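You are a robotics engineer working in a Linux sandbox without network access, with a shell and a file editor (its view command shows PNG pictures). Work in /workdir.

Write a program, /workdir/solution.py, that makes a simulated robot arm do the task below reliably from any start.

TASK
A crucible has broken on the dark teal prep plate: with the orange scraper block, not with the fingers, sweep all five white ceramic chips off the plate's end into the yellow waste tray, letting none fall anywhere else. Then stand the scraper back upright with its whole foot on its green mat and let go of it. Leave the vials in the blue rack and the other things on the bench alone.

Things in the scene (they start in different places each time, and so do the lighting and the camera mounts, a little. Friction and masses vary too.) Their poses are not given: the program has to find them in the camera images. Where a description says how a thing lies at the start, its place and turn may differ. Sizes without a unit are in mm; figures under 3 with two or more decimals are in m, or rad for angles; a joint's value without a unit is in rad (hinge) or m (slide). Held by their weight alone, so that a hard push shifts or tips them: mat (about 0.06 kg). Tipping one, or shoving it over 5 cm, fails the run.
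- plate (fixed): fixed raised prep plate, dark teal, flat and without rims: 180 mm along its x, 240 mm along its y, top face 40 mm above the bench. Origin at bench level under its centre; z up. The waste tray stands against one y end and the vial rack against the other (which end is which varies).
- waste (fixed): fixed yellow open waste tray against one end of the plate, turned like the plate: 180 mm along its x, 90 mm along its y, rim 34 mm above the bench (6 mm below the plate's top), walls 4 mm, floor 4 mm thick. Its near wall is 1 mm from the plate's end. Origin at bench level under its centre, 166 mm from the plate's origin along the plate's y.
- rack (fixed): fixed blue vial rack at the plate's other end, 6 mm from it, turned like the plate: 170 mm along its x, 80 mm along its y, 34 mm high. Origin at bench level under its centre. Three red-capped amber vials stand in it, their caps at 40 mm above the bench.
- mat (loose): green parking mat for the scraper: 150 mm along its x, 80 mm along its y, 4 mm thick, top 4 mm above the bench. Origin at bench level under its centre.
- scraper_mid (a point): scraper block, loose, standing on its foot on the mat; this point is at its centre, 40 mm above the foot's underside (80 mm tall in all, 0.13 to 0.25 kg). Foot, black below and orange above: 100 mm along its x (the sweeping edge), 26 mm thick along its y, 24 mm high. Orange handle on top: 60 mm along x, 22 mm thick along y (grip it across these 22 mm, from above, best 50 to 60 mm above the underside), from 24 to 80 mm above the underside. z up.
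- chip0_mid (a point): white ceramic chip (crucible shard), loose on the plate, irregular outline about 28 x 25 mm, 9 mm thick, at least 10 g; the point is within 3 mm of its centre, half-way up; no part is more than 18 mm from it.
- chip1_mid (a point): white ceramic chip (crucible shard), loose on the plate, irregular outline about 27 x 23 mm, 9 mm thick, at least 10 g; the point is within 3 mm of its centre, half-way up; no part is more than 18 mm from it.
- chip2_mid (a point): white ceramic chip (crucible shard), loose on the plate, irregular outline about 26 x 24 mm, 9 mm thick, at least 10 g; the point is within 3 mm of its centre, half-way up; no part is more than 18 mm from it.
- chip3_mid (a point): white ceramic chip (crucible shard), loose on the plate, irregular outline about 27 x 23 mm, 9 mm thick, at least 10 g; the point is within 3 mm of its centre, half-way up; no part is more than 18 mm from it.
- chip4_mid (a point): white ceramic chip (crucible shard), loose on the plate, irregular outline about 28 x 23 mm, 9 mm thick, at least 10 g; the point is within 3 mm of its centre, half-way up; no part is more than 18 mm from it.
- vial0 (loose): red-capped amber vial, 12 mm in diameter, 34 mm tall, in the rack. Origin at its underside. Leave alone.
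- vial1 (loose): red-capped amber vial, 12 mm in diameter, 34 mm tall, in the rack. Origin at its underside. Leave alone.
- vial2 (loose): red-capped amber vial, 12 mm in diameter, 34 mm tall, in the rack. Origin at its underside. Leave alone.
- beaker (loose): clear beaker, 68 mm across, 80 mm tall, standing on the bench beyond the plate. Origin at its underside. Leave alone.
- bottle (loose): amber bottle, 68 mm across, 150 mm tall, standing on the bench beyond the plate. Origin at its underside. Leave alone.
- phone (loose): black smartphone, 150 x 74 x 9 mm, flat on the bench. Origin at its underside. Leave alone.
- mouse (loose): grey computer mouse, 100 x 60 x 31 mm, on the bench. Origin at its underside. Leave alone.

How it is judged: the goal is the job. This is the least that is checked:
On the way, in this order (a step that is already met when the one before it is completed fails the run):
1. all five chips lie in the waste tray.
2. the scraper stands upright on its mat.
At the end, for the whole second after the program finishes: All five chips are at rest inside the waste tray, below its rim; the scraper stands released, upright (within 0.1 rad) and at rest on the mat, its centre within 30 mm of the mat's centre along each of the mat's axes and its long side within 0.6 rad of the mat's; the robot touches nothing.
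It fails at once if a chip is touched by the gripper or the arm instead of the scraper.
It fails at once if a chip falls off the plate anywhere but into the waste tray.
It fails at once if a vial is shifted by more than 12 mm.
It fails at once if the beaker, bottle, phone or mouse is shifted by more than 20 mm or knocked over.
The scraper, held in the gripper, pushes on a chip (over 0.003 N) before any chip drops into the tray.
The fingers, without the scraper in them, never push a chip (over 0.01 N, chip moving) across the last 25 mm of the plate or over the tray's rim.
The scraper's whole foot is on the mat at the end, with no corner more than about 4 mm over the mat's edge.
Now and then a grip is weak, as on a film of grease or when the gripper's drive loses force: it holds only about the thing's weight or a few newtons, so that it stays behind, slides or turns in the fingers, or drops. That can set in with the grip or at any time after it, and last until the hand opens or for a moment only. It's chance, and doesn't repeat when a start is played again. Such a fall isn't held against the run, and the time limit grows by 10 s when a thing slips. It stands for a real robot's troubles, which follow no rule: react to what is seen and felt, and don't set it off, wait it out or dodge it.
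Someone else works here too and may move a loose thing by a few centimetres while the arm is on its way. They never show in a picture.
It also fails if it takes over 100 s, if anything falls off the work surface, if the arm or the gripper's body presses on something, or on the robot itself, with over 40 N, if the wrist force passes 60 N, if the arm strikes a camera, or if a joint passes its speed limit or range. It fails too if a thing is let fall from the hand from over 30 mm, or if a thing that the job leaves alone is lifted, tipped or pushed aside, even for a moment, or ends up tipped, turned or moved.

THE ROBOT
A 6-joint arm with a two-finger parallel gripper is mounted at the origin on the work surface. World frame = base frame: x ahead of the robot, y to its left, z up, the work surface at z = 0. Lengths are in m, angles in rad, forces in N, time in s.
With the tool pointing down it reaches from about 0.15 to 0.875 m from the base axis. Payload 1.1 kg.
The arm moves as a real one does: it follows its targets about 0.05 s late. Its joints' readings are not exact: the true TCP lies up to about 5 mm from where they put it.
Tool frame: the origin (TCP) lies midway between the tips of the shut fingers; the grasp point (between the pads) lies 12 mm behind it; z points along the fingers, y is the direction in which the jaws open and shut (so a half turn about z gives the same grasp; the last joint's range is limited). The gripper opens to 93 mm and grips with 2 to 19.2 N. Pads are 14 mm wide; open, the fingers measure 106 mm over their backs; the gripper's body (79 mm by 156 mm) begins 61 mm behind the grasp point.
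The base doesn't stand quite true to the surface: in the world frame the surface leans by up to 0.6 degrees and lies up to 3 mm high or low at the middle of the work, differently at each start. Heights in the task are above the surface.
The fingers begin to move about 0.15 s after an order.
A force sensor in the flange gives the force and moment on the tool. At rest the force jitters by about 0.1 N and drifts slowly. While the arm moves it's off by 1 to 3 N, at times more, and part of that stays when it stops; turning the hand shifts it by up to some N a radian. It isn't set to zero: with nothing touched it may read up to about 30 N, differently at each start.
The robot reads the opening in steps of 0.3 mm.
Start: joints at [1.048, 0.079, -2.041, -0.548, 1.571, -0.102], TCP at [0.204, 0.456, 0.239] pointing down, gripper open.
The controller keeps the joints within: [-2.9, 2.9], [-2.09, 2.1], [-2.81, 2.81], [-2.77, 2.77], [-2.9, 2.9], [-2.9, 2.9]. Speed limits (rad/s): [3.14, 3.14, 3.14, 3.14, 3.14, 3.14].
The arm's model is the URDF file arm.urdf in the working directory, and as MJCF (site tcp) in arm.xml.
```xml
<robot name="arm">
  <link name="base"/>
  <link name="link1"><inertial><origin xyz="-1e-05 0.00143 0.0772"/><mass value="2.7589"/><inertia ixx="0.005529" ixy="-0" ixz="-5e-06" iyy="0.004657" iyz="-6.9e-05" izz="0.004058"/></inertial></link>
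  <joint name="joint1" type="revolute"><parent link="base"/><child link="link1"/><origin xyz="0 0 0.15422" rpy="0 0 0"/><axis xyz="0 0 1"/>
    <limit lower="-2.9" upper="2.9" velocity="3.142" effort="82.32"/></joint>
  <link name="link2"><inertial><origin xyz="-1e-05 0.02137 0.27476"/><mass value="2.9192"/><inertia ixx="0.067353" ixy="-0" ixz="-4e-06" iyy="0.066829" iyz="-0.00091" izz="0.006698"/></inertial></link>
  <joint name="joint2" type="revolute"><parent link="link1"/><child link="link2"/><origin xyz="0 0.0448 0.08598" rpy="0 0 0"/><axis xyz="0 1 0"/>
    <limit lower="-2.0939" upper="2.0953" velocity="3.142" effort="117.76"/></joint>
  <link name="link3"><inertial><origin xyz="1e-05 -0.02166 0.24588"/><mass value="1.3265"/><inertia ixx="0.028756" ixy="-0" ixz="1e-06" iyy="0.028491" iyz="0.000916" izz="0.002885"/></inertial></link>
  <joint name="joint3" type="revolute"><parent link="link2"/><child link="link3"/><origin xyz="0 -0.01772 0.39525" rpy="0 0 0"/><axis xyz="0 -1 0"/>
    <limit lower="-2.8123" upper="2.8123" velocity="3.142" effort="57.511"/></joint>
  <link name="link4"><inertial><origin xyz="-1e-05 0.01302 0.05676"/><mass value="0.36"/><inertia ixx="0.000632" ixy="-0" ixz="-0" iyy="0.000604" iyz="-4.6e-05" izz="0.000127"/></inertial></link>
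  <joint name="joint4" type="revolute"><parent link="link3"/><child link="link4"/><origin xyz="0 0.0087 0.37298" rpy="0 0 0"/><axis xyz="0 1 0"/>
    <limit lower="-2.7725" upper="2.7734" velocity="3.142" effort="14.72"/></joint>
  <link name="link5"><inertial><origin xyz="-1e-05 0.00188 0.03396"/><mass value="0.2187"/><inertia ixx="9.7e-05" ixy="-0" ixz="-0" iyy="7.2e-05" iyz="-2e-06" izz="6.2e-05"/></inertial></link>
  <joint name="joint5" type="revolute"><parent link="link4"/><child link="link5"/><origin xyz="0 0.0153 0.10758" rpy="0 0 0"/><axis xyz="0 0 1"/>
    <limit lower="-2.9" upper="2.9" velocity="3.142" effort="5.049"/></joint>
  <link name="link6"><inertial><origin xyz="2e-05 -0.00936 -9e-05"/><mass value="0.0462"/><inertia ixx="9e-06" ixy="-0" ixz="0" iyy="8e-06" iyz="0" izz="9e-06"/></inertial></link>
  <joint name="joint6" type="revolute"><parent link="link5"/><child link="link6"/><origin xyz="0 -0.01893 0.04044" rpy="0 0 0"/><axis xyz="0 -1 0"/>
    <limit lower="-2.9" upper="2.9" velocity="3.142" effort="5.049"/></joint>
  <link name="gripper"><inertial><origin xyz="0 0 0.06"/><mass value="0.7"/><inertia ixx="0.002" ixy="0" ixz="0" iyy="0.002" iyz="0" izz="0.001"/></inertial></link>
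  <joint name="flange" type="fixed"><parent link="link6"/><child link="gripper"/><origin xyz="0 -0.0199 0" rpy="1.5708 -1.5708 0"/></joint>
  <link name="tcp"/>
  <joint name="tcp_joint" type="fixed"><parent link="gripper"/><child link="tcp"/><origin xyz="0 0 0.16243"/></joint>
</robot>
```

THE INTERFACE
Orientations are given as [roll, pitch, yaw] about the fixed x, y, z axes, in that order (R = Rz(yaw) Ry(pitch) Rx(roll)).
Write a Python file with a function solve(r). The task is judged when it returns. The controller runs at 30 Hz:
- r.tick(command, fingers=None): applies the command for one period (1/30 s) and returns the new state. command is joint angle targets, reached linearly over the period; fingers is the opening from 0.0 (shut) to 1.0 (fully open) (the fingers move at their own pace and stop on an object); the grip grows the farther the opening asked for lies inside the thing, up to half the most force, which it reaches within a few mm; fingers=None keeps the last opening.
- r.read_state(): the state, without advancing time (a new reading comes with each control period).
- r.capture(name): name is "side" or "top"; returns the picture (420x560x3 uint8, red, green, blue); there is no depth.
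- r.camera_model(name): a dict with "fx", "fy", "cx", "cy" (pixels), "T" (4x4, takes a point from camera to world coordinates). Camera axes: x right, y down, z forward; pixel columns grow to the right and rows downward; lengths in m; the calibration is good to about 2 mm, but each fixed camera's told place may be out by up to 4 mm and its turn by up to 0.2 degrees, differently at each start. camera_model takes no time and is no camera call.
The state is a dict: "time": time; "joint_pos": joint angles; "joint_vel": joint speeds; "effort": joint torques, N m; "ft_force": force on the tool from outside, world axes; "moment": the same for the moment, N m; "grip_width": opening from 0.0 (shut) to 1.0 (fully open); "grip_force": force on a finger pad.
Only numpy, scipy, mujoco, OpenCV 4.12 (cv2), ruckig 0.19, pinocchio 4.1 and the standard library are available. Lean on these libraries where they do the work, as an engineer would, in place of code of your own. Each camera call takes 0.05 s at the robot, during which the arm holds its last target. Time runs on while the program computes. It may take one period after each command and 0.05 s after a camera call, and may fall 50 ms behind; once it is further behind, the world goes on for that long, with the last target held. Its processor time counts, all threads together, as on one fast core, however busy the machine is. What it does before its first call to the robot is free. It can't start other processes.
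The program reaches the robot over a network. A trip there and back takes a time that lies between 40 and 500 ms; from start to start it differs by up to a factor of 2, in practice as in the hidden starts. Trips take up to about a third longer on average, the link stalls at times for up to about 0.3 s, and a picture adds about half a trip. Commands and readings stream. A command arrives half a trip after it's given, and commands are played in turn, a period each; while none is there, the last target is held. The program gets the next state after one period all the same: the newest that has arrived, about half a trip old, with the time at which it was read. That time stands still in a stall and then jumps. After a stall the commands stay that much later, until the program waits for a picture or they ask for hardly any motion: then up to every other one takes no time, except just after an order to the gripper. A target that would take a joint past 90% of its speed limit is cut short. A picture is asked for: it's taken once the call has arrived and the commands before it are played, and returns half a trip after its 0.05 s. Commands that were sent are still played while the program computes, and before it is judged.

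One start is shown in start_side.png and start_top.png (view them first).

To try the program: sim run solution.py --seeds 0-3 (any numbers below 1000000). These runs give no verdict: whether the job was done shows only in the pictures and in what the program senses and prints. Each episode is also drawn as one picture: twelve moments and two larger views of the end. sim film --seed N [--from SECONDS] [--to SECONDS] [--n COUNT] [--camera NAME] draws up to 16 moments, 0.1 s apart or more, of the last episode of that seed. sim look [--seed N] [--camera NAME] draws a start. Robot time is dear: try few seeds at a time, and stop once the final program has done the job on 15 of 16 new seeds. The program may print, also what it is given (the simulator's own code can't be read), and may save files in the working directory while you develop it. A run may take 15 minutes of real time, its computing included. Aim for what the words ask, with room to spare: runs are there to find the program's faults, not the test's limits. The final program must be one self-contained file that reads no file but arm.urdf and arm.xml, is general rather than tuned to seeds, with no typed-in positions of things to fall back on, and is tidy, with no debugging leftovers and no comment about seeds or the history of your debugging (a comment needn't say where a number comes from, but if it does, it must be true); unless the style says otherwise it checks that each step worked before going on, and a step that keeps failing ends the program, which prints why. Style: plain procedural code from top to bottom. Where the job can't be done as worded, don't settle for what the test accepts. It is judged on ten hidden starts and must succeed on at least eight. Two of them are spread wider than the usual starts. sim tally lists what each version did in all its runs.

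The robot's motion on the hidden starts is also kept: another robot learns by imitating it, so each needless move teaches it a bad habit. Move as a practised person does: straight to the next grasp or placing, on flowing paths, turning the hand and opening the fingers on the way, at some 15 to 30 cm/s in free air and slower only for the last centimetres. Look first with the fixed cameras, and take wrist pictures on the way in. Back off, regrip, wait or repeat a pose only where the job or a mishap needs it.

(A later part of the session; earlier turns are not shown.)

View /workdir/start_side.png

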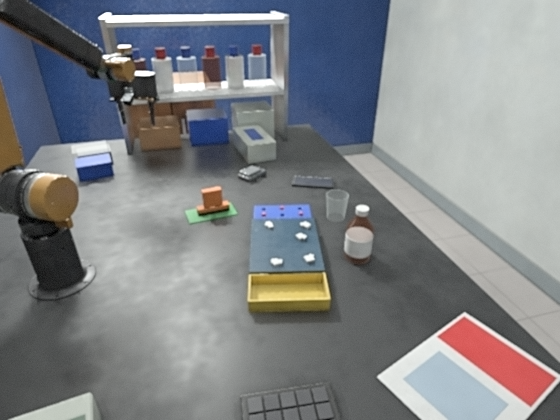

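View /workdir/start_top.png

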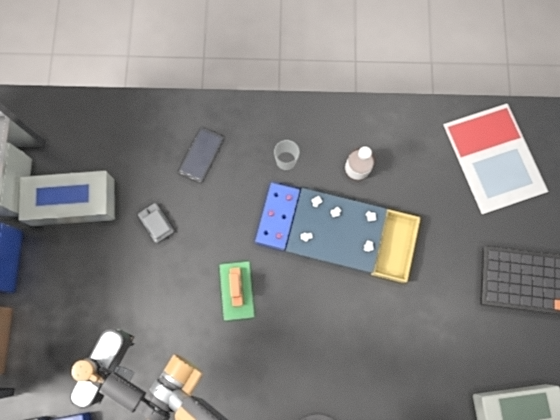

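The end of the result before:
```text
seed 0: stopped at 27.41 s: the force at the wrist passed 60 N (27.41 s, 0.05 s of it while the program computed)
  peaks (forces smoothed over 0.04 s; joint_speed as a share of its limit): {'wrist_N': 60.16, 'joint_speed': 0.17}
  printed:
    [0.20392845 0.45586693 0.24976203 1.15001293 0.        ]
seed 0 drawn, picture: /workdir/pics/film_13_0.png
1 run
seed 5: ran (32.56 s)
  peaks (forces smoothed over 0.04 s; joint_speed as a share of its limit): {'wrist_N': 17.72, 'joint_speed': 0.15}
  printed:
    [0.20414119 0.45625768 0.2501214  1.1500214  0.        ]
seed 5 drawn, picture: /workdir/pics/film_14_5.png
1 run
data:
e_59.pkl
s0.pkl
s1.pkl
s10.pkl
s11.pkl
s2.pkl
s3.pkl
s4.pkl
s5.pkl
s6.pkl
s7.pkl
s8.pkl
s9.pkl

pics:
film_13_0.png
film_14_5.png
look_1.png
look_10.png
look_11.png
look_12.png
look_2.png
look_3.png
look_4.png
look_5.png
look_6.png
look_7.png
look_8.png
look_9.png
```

View /workdir/pics/film_13_0.png

```bash
cd /workdir; cat > t3.py <<'E'
import pickle,sys,numpy as np,cv2
np.set_printoptions(precision=3,suppress=True,linewidth=200)
log,pics=pickle.load(open(sys.argv[1],'rb'))
for i,(tag,p,x,s) in enumerate(log):
    if i%(2 if tag in('touch','pressed','close') else 5)==0:print(i,tag,round(s['time'],2),np.round(p[:3]*1000,1),np.round(x*1000,1),np.round(s['ft_force'],1),s['moment'],round(s['grip_width']*93,1),round(s['grip_force'],1))
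o=[]
for d in pics[1:]:
    a=np.vstack([d['top'][130:350,150:450],d['side'][110:330,150:450]])[...,::-1].copy();a=cv2.resize(a,None,fx=1.33,fy=1.33);cv2.putText(a,d['tag'],(5,20),0,.7,(0,255,255),2);o.append(a)
while len(o)%5:o.append(o[0]*0)
cv2.imwrite('m1.png',np.vstack([np.hstack(o[i:i+5]) for i in range(0,len(o),5)]))
E
python t3.py data/e_59.pkl
```

View /workdir/m1.png

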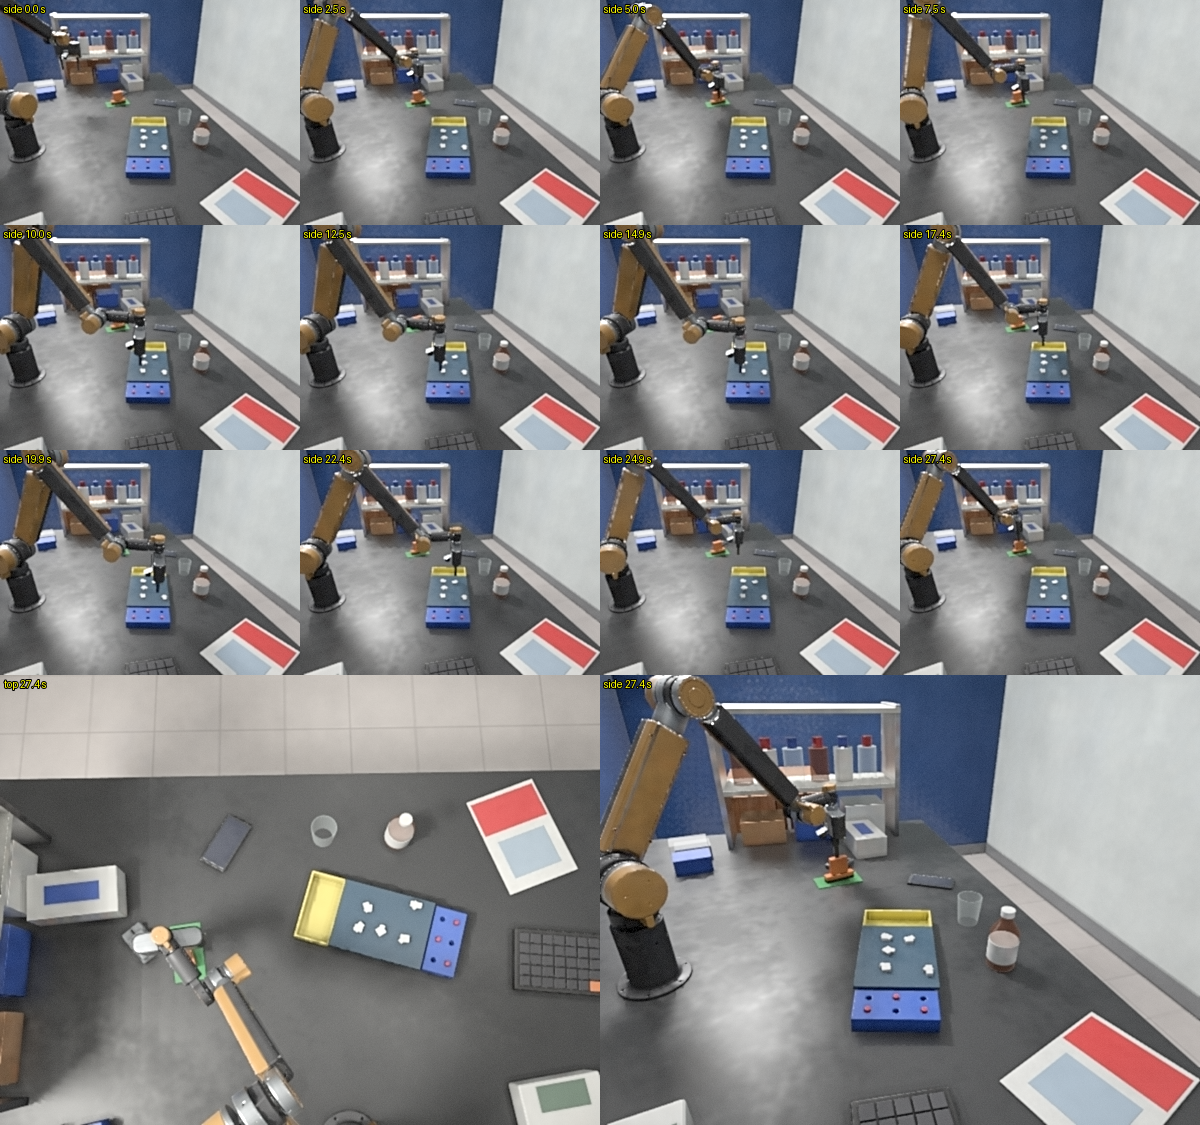

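```text
0 app 0.8 [204.1 456.3 250.1] [204.2 456.3 250.1] [ 0.8 -4.8 -0.9] [-0.284 -0.09   0.2  ] 92.9 0.0
5 app 0.97 [209.7 453.8 248. ] [204.2 456.3 250.1] [ 0.6 -4.7 -0.8] [-0.289 -0.088  0.195] 92.9 0.0
10 app 1.13 [233.6 443.2 239. ] [204.2 456.4 250.2] [ 0.6 -4.9 -1. ] [-0.295 -0.086  0.198] 92.9 0.0
15 app 1.3 [268.9 427.4 225.7] [210.3 454.4 249.3] [ 0.2 -3.9 -0.6] [-0.265 -0.062  0.191] 75.3 0.0
20 app 1.47 [304.9 411.4 212.2] [235.4 442.8 239.3] [ 0.6 -4.5 -0.9] [-0.284 -0.047  0.205] 69.8 0.0
25 app 1.63 [340.9 395.4 198.7] [270.6 426.8 225.8] [ 0.8 -3.4 -1.4] [-0.269 -0.088  0.182] 69.8 0.0
30 app 1.8 [377.  379.4 185.1] [305.3 410.6 211.7] [ 1.3 -5.2 -1.4] [-0.274 -0.139  0.18 ] 69.8 0.0
35 app 1.97 [413.  363.4 171.6] [341.2 394.3 198. ] [ 1.3 -5.  -0.3] [-0.291 -0.131  0.183] 69.8 0.0
40 app 2.12 [449.  347.3 158. ] [375.3 379.1 185.1] [ 2.2 -4.3 -0.3] [-0.291 -0.146  0.169] 69.8 0.0
45 app 2.3 [483.8 331.8 144.9] [413.1 362.3 170.9] [ 1.7 -5.2 -0.6] [-0.304 -0.126  0.166] 69.8 0.0
50 app 2.47 [505.8 322.  136.7] [449.1 346.3 157.3] [ 1.3 -5.  -0.6] [-0.293 -0.154  0.137] 69.8 0.0
55 app 2.62 [510.2 320.1 135. ] [482.3 331.4 144.6] [ 2.9 -4.4 -0.5] [-0.311 -0.196  0.132] 69.8 0.0
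60 down 3.68 [510.2 320.1 134.1] [510.2 320.  134.8] [ 2.3 -5.1 -1.3] [-0.343 -0.202  0.131] 69.8 0.0
65 down 3.88 [510.2 320.1 125.2] [510.2 320.1 134.8] [ 2.5 -5.1 -1.4] [-0.344 -0.199  0.128] 69.8 0.0
70 down 4.04 [510.2 320.1 107. ] [510.5 320.2 135.1] [ 2.7 -5.4 -0.7] [-0.347 -0.197  0.132] 69.8 0.0
75 down 4.21 [510.2 320.1  87. ] [511.6 320.8 129.1] [ 3.1 -5.2 -0.1] [-0.341 -0.199  0.123] 69.8 0.0
80 down 4.38 [510.2 320.1  68.8] [510.6 320.3 109.2] [ 3.4 -5.6 -0.4] [-0.346 -0.195  0.13 ] 69.8 0.0
85 down 4.54 [510.2 320.1  59.9] [510.2 320.1  88.2] [ 2.2 -5.2 -0.8] [-0.332 -0.186  0.131] 69.8 0.0
90 down 4.71 [510.2 320.1  59. ] [510.  320.   69.3] [ 2.5 -4.7 -0.8] [-0.318 -0.181  0.117] 69.8 0.0
92 close 4.78 [510.2 320.1  59. ] [509.9 319.9  63.8] [ 2.2 -5.1 -0.9] [-0.333 -0.2    0.115] 69.8 0.0
94 close 4.84 [510.2 320.1  59. ] [509.9 319.9  60.3] [ 2.2 -4.5 -1. ] [-0.318 -0.19   0.116] 69.8 0.0
96 close 4.91 [510.2 320.1  59. ] [510.  320.   58.8] [ 2.3 -4.9 -1.3] [-0.33  -0.192  0.129] 69.8 0.0
98 close 4.97 [510.2 320.1  59. ] [510.1 320.   58.6] [ 2.1 -4.8 -0.9] [-0.327 -0.17   0.127] 69.8 0.0
100 close 5.04 [510.2 320.1  59. ] [510.1 320.1  58.7] [ 2.6 -4.7 -0.7] [-0.317 -0.176  0.124] 69.8 0.0
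102 close 5.11 [510.2 320.1  59. ] [510.1 320.1  58.7] [ 2.5 -4.8 -0.5] [-0.315 -0.179  0.117] 69.8 0.0
104 close 5.17 [510.2 320.1  59. ] [510.1 320.1  58.7] [ 2.4 -4.7 -0.5] [-0.31  -0.169  0.122] 65.0 0.0
106 close 5.23 [510.2 320.1  59. ] [510.1 320.1  58.7] [ 2.6 -4.9 -0.6] [-0.315 -0.168  0.119] 51.5 0.0
108 close 5.31 [510.2 320.1  59. ] [510.1 320.1  58.7] [ 2.7 -5.  -0.7] [-0.313 -0.174  0.121] 30.6 0.0
110 close 5.38 [510.2 320.1  59. ] [510.1 320.1  58.7] [ 2.9 -5.2 -1.2] [-0.319 -0.186  0.114] 22.2 9.4
112 close 5.44 [510.2 320.1  59. ] [510.1 320.1  58.7] [ 2.8 -5.1 -0.6] [-0.376 -0.213  0.113] 22.2 9.4
114 close 5.51 [510.2 320.1  59. ] [510.1 320.1  58.7] [ 3.1 -5.5 -0.5] [-0.377 -0.214  0.115] 22.2 9.4
120 carry 6.63 [510.2 320.1  62. ] [509.9 320.   58.7] [ 3.1 -4.7 -2.9] [-0.3   -0.256  0.112] 22.2 9.4
125 carry 6.8 [510.2 320.1  80.5] [509.9 320.   58.7] [ 3.  -4.8 -2.9] [-0.308 -0.258  0.108] 22.2 9.4
130 carry 6.97 [513.5 315.  107.5] [509.3 319.7  61.8] [ 2.8 -4.6 -4.4] [-0.31  -0.218  0.103] 22.2 9.4
135 carry 7.13 [528.2 292.4 119.3] [508.5 319.3  79. ] [ 1.9 -5.4 -4.5] [-0.349 -0.199  0.115] 22.2 9.4
140 carry 7.31 [550.5 258.3 120. ] [512.6 315.6 109.3] [ 1.6 -4.3 -2.7] [-0.267 -0.145  0.128] 22.2 9.4
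145 carry 7.47 [573.2 223.4 120. ] [527.6 293.4 120.5] [ 3.  -4.6 -2.6] [-0.256 -0.165  0.09 ] 22.2 9.4
150 carry 7.63 [595.9 188.4 120. ] [550.2 258.2 121.7] [ 2.8 -5.1 -3.2] [-0.323 -0.214  0.064] 22.2 9.4
155 carry 7.79 [618.6 153.6 120. ] [571.8 224.7 121.5] [ 2.9 -4.9 -2.3] [-0.334 -0.191  0.069] 22.2 9.4
160 carry 7.97 [637.3 124.9 120. ] [595.7 188.  121.5] [ 4.1 -4.6 -3.1] [-0.342 -0.231  0.026] 22.2 9.4
165 carry 8.12 [644.4 114.  120. ] [616.2 156.7 121.5] [ 3.5 -6.4 -3.6] [-0.379 -0.189  0.03 ] 22.2 9.4
170 low 9.22 [644.7 113.5 119.9] [644.6 113.5 119.9] [ 3.5 -5.6 -3.2] [-0.382 -0.229 -0.023] 22.2 9.4
175 low 9.38 [644.7 113.5 116.1] [644.6 113.6 119.9] [ 3.4 -5.5 -2.8] [-0.381 -0.226 -0.018] 22.2 9.4
180 low 9.54 [644.7 113.5 108.3] [644.6 113.6 119.9] [ 3.5 -5.8 -2.7] [-0.383 -0.234 -0.02 ] 22.2 9.4
185 low 9.72 [644.7 113.5 105. ] [645.6 113.7 116.7] [ 4.1 -5.3 -2.8] [-0.377 -0.252 -0.028] 22.2 9.4
190 wait 9.88 [644.7 113.5 105. ] [645.1 113.6 108.4] [ 3.2 -5.6 -3. ] [-0.396 -0.227 -0.015] 22.2 9.4
195 wait 10.05 [644.7 113.5 105. ] [644.7 113.6 104.5] [ 3.9 -5.8 -3.1] [-0.4   -0.255 -0.033] 22.2 9.4
198 touch 10.15 [644.7 113.5 105. ] [644.7 113.6 104.6] [ 4.  -5.8 -3.1] [-0.4   -0.265 -0.036] 22.2 9.4
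200 touch 10.22 [644.7 113.5 105. ] [644.7 113.6 104.6] [ 4. -6. -3.] [-0.403 -0.267 -0.033] 22.2 9.4
202 touch 10.28 [644.7 113.5 104.9] [644.7 113.6 104.6] [ 4.  -6.1 -3.2] [-0.41  -0.262 -0.032] 22.2 9.4
204 touch 10.33 [644.7 113.5 104.6] [644.7 113.6 104.6] [ 4.  -5.9 -3.3] [-0.406 -0.259 -0.034] 22.2 9.4
206 touch 10.42 [644.7 113.5 104.2] [644.7 113.6 104.6] [ 4.1 -5.8 -3.3] [-0.403 -0.261 -0.032] 22.2 9.4
208 touch 10.48 [644.7 113.5 103.6] [644.7 113.6 104.5] [ 4.  -5.9 -3.3] [-0.404 -0.269 -0.036] 22.2 9.4
210 touch 10.54 [644.7 113.5 103. ] [644.6 113.6 104.4] [ 3.9 -5.6 -3.1] [-0.4   -0.267 -0.032] 22.2 9.4
212 touch 10.62 [644.7 113.5 102.3] [644.6 113.6 104.4] [ 4.  -5.7 -3.4] [-0.402 -0.257 -0.033] 22.2 9.4
214 touch 10.68 [644.7 113.5 101.7] [644.6 113.6 104.5] [ 3.8 -5.7 -3.3] [-0.399 -0.26  -0.03 ] 22.2 9.4
216 touch 10.75 [644.7 113.5 101. ] [644.8 113.6 104.6] [ 3.9 -5.9 -3. ] [-0.403 -0.252 -0.03 ] 22.2 9.4
218 touch 10.82 [644.7 113.5 100.3] [644.9 113.6 104.6] [ 3.8 -5.7 -2.8] [-0.381 -0.25  -0.032] 22.2 9.4
220 touch 10.88 [644.7 113.5  99.7] [645.  113.6 104.2] [ 3.5 -6.1 -2.6] [-0.386 -0.241 -0.024] 22.2 9.4
222 touch 10.95 [644.7 113.5  99. ] [644.9 113.6 103.2] [ 3.8 -5.7 -2.8] [-0.394 -0.242 -0.035] 22.2 9.4
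224 touch 11.02 [644.7 113.5  98.3] [644.8 113.6 102.2] [ 3.4 -5.9 -2.9] [-0.396 -0.232 -0.022] 22.2 9.4
226 touch 11.08 [644.7 113.5  97.7] [644.7 113.6 101.3] [ 4.  -5.6 -2.7] [-0.395 -0.25  -0.03 ] 22.2 9.4
228 touch 11.15 [644.7 113.5  97. ] [644.7 113.6 100.5] [ 3.8 -5.7 -3.3] [-0.401 -0.242 -0.025] 22.2 9.4
230 touch 11.22 [644.7 113.5  96.3] [644.7 113.6  99.8] [ 3.9 -5.9 -3.1] [-0.401 -0.249 -0.026] 22.2 9.4
232 touch 11.28 [644.7 113.5  95.7] [644.7 113.6  99. ] [ 3.5 -5.6 -3.1] [-0.394 -0.237 -0.031] 22.2 9.4
234 touch 11.35 [644.7 113.5  95. ] [644.7 113.6  98.4] [ 4.  -5.7 -3.1] [-0.398 -0.265 -0.032] 22.2 9.4
236 touch 11.42 [644.7 113.5  94.3] [644.7 113.6  97.7] [ 3.9 -5.3 -3. ] [-0.378 -0.248 -0.039] 22.2 9.4
238 touch 11.48 [644.7 113.5  93.7] [644.7 113.6  97. ] [ 3.6 -5.6 -2.9] [-0.381 -0.243 -0.031] 22.2 9.4
240 touch 11.55 [644.7 113.5  93. ] [644.7 113.6  96.3] [ 3.8 -5.8 -2.9] [-0.377 -0.246 -0.032] 22.2 9.4
242 touch 11.61 [644.7 113.5  92.3] [644.7 113.6  95.7] [ 4.  -5.3 -2.7] [-0.373 -0.243 -0.033] 22.2 9.4
244 touch 11.68 [644.7 113.5  91.7] [644.7 113.6  95. ] [ 3.7 -5.8 -2.6] [-0.381 -0.234 -0.024] 22.2 9.4
246 touch 11.75 [644.7 113.5  91. ] [644.7 113.6  94.3] [ 3. -6. -3.] [-0.386 -0.211 -0.007] 22.2 9.4
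248 touch 11.82 [644.7 113.5  90.3] [644.7 113.6  93.6] [ 3.1 -6.  -2.9] [-0.385 -0.208 -0.008] 22.2 9.4
250 touch 11.88 [644.7 113.5  89.7] [644.8 113.6  93.1] [ 3.6 -5.9 -1.5] [-0.361 -0.233 -0.016] 22.2 9.4
252 pressed 11.95 [644.7 113.5  89.3] [645.  113.6  93. ] [ 0.4 -6.2  1.9] [-0.453  0.321 -0.031] 22.2 9.4
254 pressed 12.02 [644.7 113.5  89.3] [645.3 113.6  93. ] [-1.2 -6.7  5.2] [-0.526  0.631 -0.044] 22.2 9.5
256 pressed 12.08 [644.7 113.5  89.3] [645.6 113.5  92.9] [-1.9 -7.2  6.7] [-0.678  0.76  -0.094] 21.9 9.6
258 pressed 12.15 [644.7 113.5  89.3] [645.8 113.4  92.8] [-3.5 -8.   8.8] [-0.803  0.965 -0.12 ] 21.9 9.6
260 pressed 12.2 [644.7 113.5  89.3] [646.  113.3  92.8] [-4.3 -8.2 11.2] [-0.835  1.213 -0.108] 21.9 9.6
262 pressed 12.28 [644.7 113.5  89.3] [646.1 113.2  92.7] [-6.8 -8.7 13.2] [-0.937  1.627 -0.131] 21.9 9.6
264 pressed 12.35 [644.7 113.5  89.3] [646.1 113.2  92.7] [-7.  -8.5 13. ] [-0.945  1.62  -0.131] 21.9 9.6
266 pressed 12.41 [644.7 113.5  89.3] [646.1 113.2  92.7] [-7.  -8.8 13.2] [-0.941  1.621 -0.134] 21.9 9.6
268 pressed 12.48 [644.7 113.5  89.3] [646.1 113.3  92.7] [-7.  -8.6 13.2] [-0.942  1.622 -0.138] 21.9 9.6
270 pressed 12.53 [644.7 113.5  89.3] [646.1 113.2  92.7] [-6.9 -8.7 13.2] [-0.932  1.625 -0.132] 21.9 9.6
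275 sweep 13.63 [644.7 113.5  89.6] [646.1 113.2  92.7] [-7.1 -8.8 13. ] [-0.942  1.626 -0.131] 21.9 9.6
280 sweep 13.8 [644.7 113.4  91.7] [646.1 113.2  92.7] [-7.  -8.6 13.1] [-0.949  1.625 -0.128] 21.9 9.6
285 sweep 13.97 [643.8 108.1  95.1] [646.1 113.2  92.7] [-7.  -8.6 13.3] [-0.943  1.623 -0.134] 21.9 9.6
290 sweep 14.13 [641.1  91.6  96.2] [645.9 113.2  92.8] [ 5.6 -6.7  1.1] [-0.57  -0.573 -0.044] 21.9 9.6
295 sweep 14.3 [637.7  70.3  96.2] [643.1 109.1  93.1] [ 4.1 -4.9 -3.6] [-0.355 -0.277 -0.028] 21.9 9.6
300 sweep 14.47 [634.2  48.9  96.2] [640.3  91.7  94.8] [ 4.  -5.5 -3.2] [-0.36  -0.256 -0.033] 21.9 9.6
305 sweep 14.63 [630.7  27.5  96.2] [637.3  69.4  95.7] [ 4.  -5.8 -2.9] [-0.39  -0.234 -0.019] 21.9 9.6
310 sweep 14.8 [627.2   6.2  96.2] [633.9  48.1  96. ] [ 3.6 -5.7 -3.4] [-0.352 -0.241 -0.027] 21.9 9.6
315 sweep 14.97 [623.7 -15.2  96.2] [630.5  26.8  96.2] [ 3.9 -5.1 -3.1] [-0.346 -0.237 -0.029] 21.9 9.6
320 sweep 15.13 [620.2 -36.6  96.2] [627.1   5.5  96.2] [ 3.7 -5.2 -2.9] [-0.362 -0.233 -0.022] 21.9 9.6
325 sweep 15.3 [616.8 -58.   96.2] [623.6 -15.9  96.2] [ 3.4 -5.8 -3.9] [-0.356 -0.263 -0.035] 21.9 9.6
330 sweep 15.46 [613.3 -79.3  96.2] [620.3 -36.2  96.2] [ 3.4 -5.3 -3.1] [-0.353 -0.226 -0.024] 21.9 9.6
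335 sweep 15.63 [610.6 -96.   96.2] [616.7 -58.6  96.2] [ 3.3 -6.  -3.8] [-0.39  -0.246 -0.02 ] 21.9 9.6
340 sweep 15.8 [ 609.7 -101.5   96.2] [613.2 -80.   96.2] [ 3.9 -5.7 -3.8] [-0.366 -0.251 -0.031] 21.9 9.6
345 back 16.88 [ 609.7 -101.7   96.3] [ 609.6 -101.9   96.3] [ 3.8 -5.5 -3.4] [-0.393 -0.244 -0.03 ] 21.9 9.6
350 back 17.05 [ 609.8 -100.5  100.1] [ 609.6 -102.    96.3] [ 3.8 -5.6 -3.4] [-0.389 -0.245 -0.026] 21.9 9.6
355 back 17.22 [610.  -94.8 111.4] [ 609.7 -101.7   96.3] [ 3.8 -5.4 -3.4] [-0.381 -0.243 -0.031] 21.9 9.6
360 back 17.38 [607.3 -73.3 119.9] [ 609.2 -100.3   99.4] [ 3.7 -6.  -3.4] [-0.432 -0.247 -0.024] 21.9 9.6
365 back 17.55 [601.2 -35.2 121.2] [609.3 -94.7 110.9] [ 3.2 -7.1 -2.7] [-0.508 -0.235 -0.004] 21.9 9.6
370 back 17.72 [594.5   6.  121.2] [608.3 -73.3 121.7] [ 4.4 -7.2 -3.2] [-0.507 -0.284 -0.016] 21.9 9.6
375 back 17.88 [587.8  47.1 121.2] [601.3 -34.2 121.9] [ 4.1 -6.9 -3.7] [-0.439 -0.258 -0.024] 21.9 9.6
380 back 18.05 [581.2  87.6 121.2] [594.4   7.5 121.8] [ 4.3 -5.5 -2.5] [-0.443 -0.234 -0.008] 21.9 9.6
385 back 18.22 [576.6 115.9 121.2] [587.6  48.6 121.8] [ 2.9 -6.7 -3.1] [-0.431 -0.23  -0.003] 21.9 9.6
390 back 18.38 [575.4 123.2 121.2] [581.   89.2 121.8] [ 3.6 -5.8 -2.7] [-0.387 -0.225 -0.009] 21.9 9.6
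395 sweep2 19.46 [575.4 123.2 121. ] [575.4 123.2 121.2] [ 3.7 -6.  -3.1] [-0.397 -0.219 -0.009] 21.9 9.6
400 sweep2 19.63 [575.4 123.2 116.5] [575.4 123.2 121.2] [ 3.6 -6.1 -2.8] [-0.404 -0.224 -0.015] 21.9 9.6
405 sweep2 19.8 [575.3 122.5 105.7] [575.5 123.2 121.1] [ 3.9 -5.7 -2.4] [-0.397 -0.223 -0.008] 21.9 9.6
410 sweep2 19.97 [574.3 113.8  97.7] [576.5 123.3 117.3] [ 3.6 -5.9 -2.7] [-0.398 -0.243 -0.016] 21.9 9.6
415 sweep2 20.14 [572.1  94.7  96.2] [575.6 122.4 105.1] [ 3.6 -5.4 -3.3] [-0.334 -0.241 -0.034] 21.9 9.6
420 sweep2 20.29 [569.6  73.2  96.2] [574.1 114.5  97. ] [ 3.2 -4.8 -3.8] [-0.317 -0.226 -0.021] 21.9 9.6
425 sweep2 20.47 [567.1  51.6  96.2] [571.5  94.1  94.5] [ 3.6 -4.9 -3. ] [-0.368 -0.241 -0.032] 21.9 9.6
430 sweep2 20.63 [564.6  30.1  96.2] [569.5  72.1  95.8] [ 3.6 -5.3 -3.4] [-0.4   -0.241 -0.032] 21.9 9.6
435 sweep2 20.8 [562.1   8.6  96.2] [567.   50.8  96.2] [ 2.8 -5.8 -3.6] [-0.391 -0.217 -0.01 ] 21.9 9.6
440 sweep2 20.97 [559.6 -12.9  96.2] [564.5  29.4  96.2] [ 3.6 -5.6 -2.7] [-0.373 -0.23  -0.022] 21.9 9.6
445 sweep2 21.13 [557.1 -34.5  96.2] [562.    7.9  96.3] [ 4.3 -5.9 -2.8] [-0.379 -0.256 -0.035] 21.9 9.6
450 sweep2 21.3 [554.6 -56.   96.2] [559.5 -13.6  96.2] [ 4.3 -5.2 -2.9] [-0.393 -0.241 -0.029] 21.9 9.6
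455 sweep2 21.47 [552.1 -76.9  96.2] [557.  -35.1  96.2] [ 4.  -5.7 -3.1] [-0.373 -0.24  -0.033] 21.9 9.6
460 sweep2 21.63 [550.6 -90.5  96.2] [554.5 -56.6  96.2] [ 3.7 -5.5 -3.2] [-0.373 -0.251 -0.035] 21.9 9.6
465 sweep2 21.79 [550.2 -93.4  96.2] [552.  -76.6  96.2] [ 4.5 -5.5 -2.9] [-0.403 -0.258 -0.039] 21.9 9.6
470 home 22.88 [550.3 -93.2  96.9] [550.2 -93.6  96.2] [ 3.4 -5.3 -3.2] [-0.38  -0.236 -0.026] 21.9 9.6
475 home 23.05 [550.6 -90.9 104. ] [550.2 -93.6  96.2] [ 3.4 -5.4 -3. ] [-0.382 -0.231 -0.022] 21.9 9.6
480 home 23.22 [550.5 -80.3 115.8] [549.9 -93.1  96. ] [ 3.4 -5.6 -3.1] [-0.394 -0.246 -0.027] 21.9 9.6
485 home 23.38 [548.4 -50.6 120.9] [549.9 -90.7 102.4] [ 3.5 -6.4 -3.4] [-0.435 -0.235 -0.015] 21.9 9.6
490 home 23.55 [545.1  -9.7 121. ] [551.2 -80.5 116.6] [ 2.9 -6.4 -3.7] [-0.509 -0.265 -0.024] 21.9 9.6
495 home 23.72 [541.6  31.8 120.9] [549.5 -50.4 122.4] [ 2.3 -6.2 -3.6] [-0.441 -0.24  -0.01 ] 21.9 9.6
500 home 23.88 [538.2  73.4 120.8] [545.6  -8.6 121.9] [ 3.5 -4.8 -3.7] [-0.392 -0.239 -0.001] 21.9 9.6
505 home 24.05 [534.8 114.9 120.6] [542.1  33.2 121.7] [ 3.5 -6.2 -2.9] [-0.419 -0.251  0.014] 21.9 9.6
510 home 24.22 [531.3 156.4 120.5] [537.9  74.7 121.8] [ 2.3 -5.7 -3.7] [-0.396 -0.207  0.026] 21.9 9.6
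515 home 24.38 [527.9 197.9 120.4] [534.5 116.3 122.5] [ 3.1 -6.4 -2.9] [-0.384 -0.218  0.047] 21.9 9.6
520 home 24.54 [524.5 239.5 120.3] [531.2 155.7 122.4] [ 2.9 -5.7 -3.6] [-0.399 -0.219  0.058] 21.9 9.6
525 home 24.72 [521.1 281.  120.2] [527.5 199.3 122.3] [ 3.6 -5.3 -3.5] [-0.394 -0.226  0.064] 21.9 9.6
530 home 24.88 [518.1 316.9 116.7] [524.  240.8 122.2] [ 3.1 -5.8 -2.7] [-0.387 -0.216  0.081] 21.9 9.6
535 home 25.05 [516.8 332.3 101.2] [520.5 282.3 122.1] [ 3.3 -4.8 -3.6] [-0.382 -0.24   0.079] 21.9 9.6
540 home 25.22 [516.7 333.4  84.6] [517.6 318.8 119.1] [ 3.4 -5.3 -2. ] [-0.292 -0.234  0.095] 21.9 9.6
545 home 25.38 [516.7 333.4  80. ] [516.2 333.5 102. ] [ 2.7 -4.9 -2.4] [-0.313 -0.187  0.101] 21.9 9.6
550 low 26.48 [516.7 333.4  79.7] [516.7 333.3  79.6] [ 3.1 -5.1 -2.9] [-0.337 -0.207  0.087] 21.9 9.6
555 low 26.64 [516.7 333.4  74.7] [516.7 333.3  79.9] [ 3.  -5.  -3.1] [-0.346 -0.205  0.084] 21.9 9.6
560 low 26.81 [516.7 333.4  67.7] [516.8 333.4  80. ] [ 2.6 -5.1 -3.1] [-0.341 -0.191  0.08 ] 21.9 9.6
565 low 26.98 [516.7 333.4  66. ] [517.3 333.7  76.2] [ 3.2 -5.2 -2.7] [-0.343 -0.231  0.078] 21.9 9.6
570 wait 27.14 [516.7 333.4  66. ] [516.6 333.3  67.7] [ 3.3 -5.  -3.1] [-0.35  -0.216  0.086] 21.9 9.6
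575 wait 27.31 [516.7 333.4  66. ] [516.6 333.3  65.6] [ 2.9 -5.2 -2.7] [-0.346 -0.193  0.1  ] 21.9 9.6
578 touch 27.41 [516.7 333.4  66. ] [516.5 333.3  65.6] [ 2.8 -5.3 -2.8] [-0.352 -0.171  0.102] 21.9 9.6
580 touch 27.48 [516.7 333.4  65.9] [516.6 333.3  65.6] [ 2.5 -5.3 -3.1] [-0.348 -0.18   0.101] 21.9 9.6
582 touch 27.54 [516.7 333.4  65.7] [516.6 333.3  65.6] [ 2.6 -5.2 -2.8] [-0.348 -0.175  0.094] 21.9 9.6
584 touch 27.61 [516.7 333.4  65.4] [516.5 333.3  65.6] [ 2.7 -5.2 -3.1] [-0.347 -0.175  0.097] 21.9 9.6
586 touch 27.68 [516.7 333.4  64.9] [516.5 333.3  65.6] [ 2.6 -5.2 -2.9] [-0.352 -0.17   0.098] 21.9 9.6
588 touch 27.74 [516.7 333.4  64.3] [516.6 333.3  65.6] [ 2.6 -5.4 -2.9] [-0.351 -0.182  0.104] 21.9 9.6
590 touch 27.82 [516.7 333.4  63.7] [516.5 333.3  65.6] [ 2.5 -5.4 -3. ] [-0.347 -0.18   0.1  ] 21.9 9.6
592 touch 27.88 [516.7 333.4  63. ] [516.6 333.3  65.7] [ 2.4 -5.3 -3.2] [-0.358 -0.184  0.106] 21.9 9.6
594 touch 27.94 [516.7 333.4  62.3] [516.8 333.4  65.8] [ 2.6 -5.3 -3. ] [-0.353 -0.182  0.099] 21.9 9.6
596 touch 28.01 [516.7 333.4  61.7] [516.9 333.4  65.6] [ 2.8 -5.4 -2.7] [-0.347 -0.193  0.085] 21.9 9.6
598 touch 28.07 [516.7 333.4  61. ] [516.8 333.4  64.9] [ 2.5 -5.3 -2.6] [-0.346 -0.189  0.098] 21.9 9.6
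600 touch 28.14 [516.7 333.4  60.3] [516.8 333.4  64. ] [ 2.6 -5.1 -3.1] [-0.354 -0.193  0.097] 21.9 9.6
602 touch 28.21 [516.7 333.4  59.7] [516.8 333.4  63.2] [ 2.8 -5.1 -3.1] [-0.359 -0.207  0.097] 21.9 9.6
604 touch 28.27 [516.7 333.4  59. ] [516.8 333.4  62.5] [ 3.3 -4.8 -3.2] [-0.348 -0.21   0.084] 21.9 9.6
606 touch 28.34 [516.7 333.4  58.3] [516.8 333.4  61.7] [ 3.3 -5.2 -3.1] [-0.352 -0.217  0.082] 21.9 9.6
608 touch 28.41 [516.7 333.4  57.7] [516.8 333.4  61.1] [ 3.  -5.2 -2.7] [-0.338 -0.192  0.087] 21.9 9.6
610 touch 28.47 [516.7 333.4  57. ] [516.8 333.4  60.5] [ 2.7 -5.2 -2.9] [-0.341 -0.184  0.092] 21.9 9.6
612 touch 28.54 [516.7 333.4  56.3] [516.8 333.4  59.7] [ 3.  -4.9 -2.6] [-0.33  -0.196  0.085] 21.9 9.6
614 touch 28.6 [516.7 333.4  55.7] [516.9 333.4  59.2] [ 2.4 -4.9 -2.6] [-0.331 -0.158  0.081] 21.9 9.6
616 touch 28.68 [516.7 333.4  55. ] [517.1 333.6  58.9] [ 1.7 -5.6  0.3] [-0.36  -0.114  0.082] 21.9 9.6
620 open 28.81 [516.7 333.4  55. ] [517.6 333.8  58.5] [ 0.5 -6.6  6.1] [-0.52   0.109  0.086] 21.9 9.6
625 open 28.97 [516.7 333.4  55. ] [518.4 334.3  58.5] [-0.6 -7.3 10.3] [-0.629  0.393  0.089] 21.9 9.6
630 open 29.14 [516.7 333.4  55. ] [518.1 334.1  57.6] [ 2.  -5.9 -1.8] [-0.388 -0.15   0.097] 25.4 0.0
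635 open 29.31 [516.7 333.4  55. ] [517.2 333.6  55.2] [ 2.9 -5.  -0.5] [-0.321 -0.203  0.071] 61.1 0.0
640 up 29.48 [516.7 333.4  56.5] [516.9 333.4  54.9] [ 2.9 -5.3 -0.7] [-0.341 -0.211  0.087] 65.0 0.0
645 up 29.64 [516.7 333.4  71.3] [516.8 333.4  54.8] [ 2.8 -5.1 -0.6] [-0.341 -0.197  0.094] 65.0 0.0
650 up 29.8 [516.7 333.4 101.5] [516.2 333.1  54.6] [ 2.5 -5.1 -1.2] [-0.339 -0.203  0.091] 65.0 0.0
655 up 29.97 [516.7 333.4 126.9] [515.4 332.6  67.6] [ 3.7 -5.2 -2.2] [-0.355 -0.247  0.077] 65.0 0.0
660 up 30.14 [516.7 333.4 134.9] [515.6 332.8 100.3] [ 2.8 -5.6 -1.3] [-0.392 -0.231  0.106] 65.0 0.0
```

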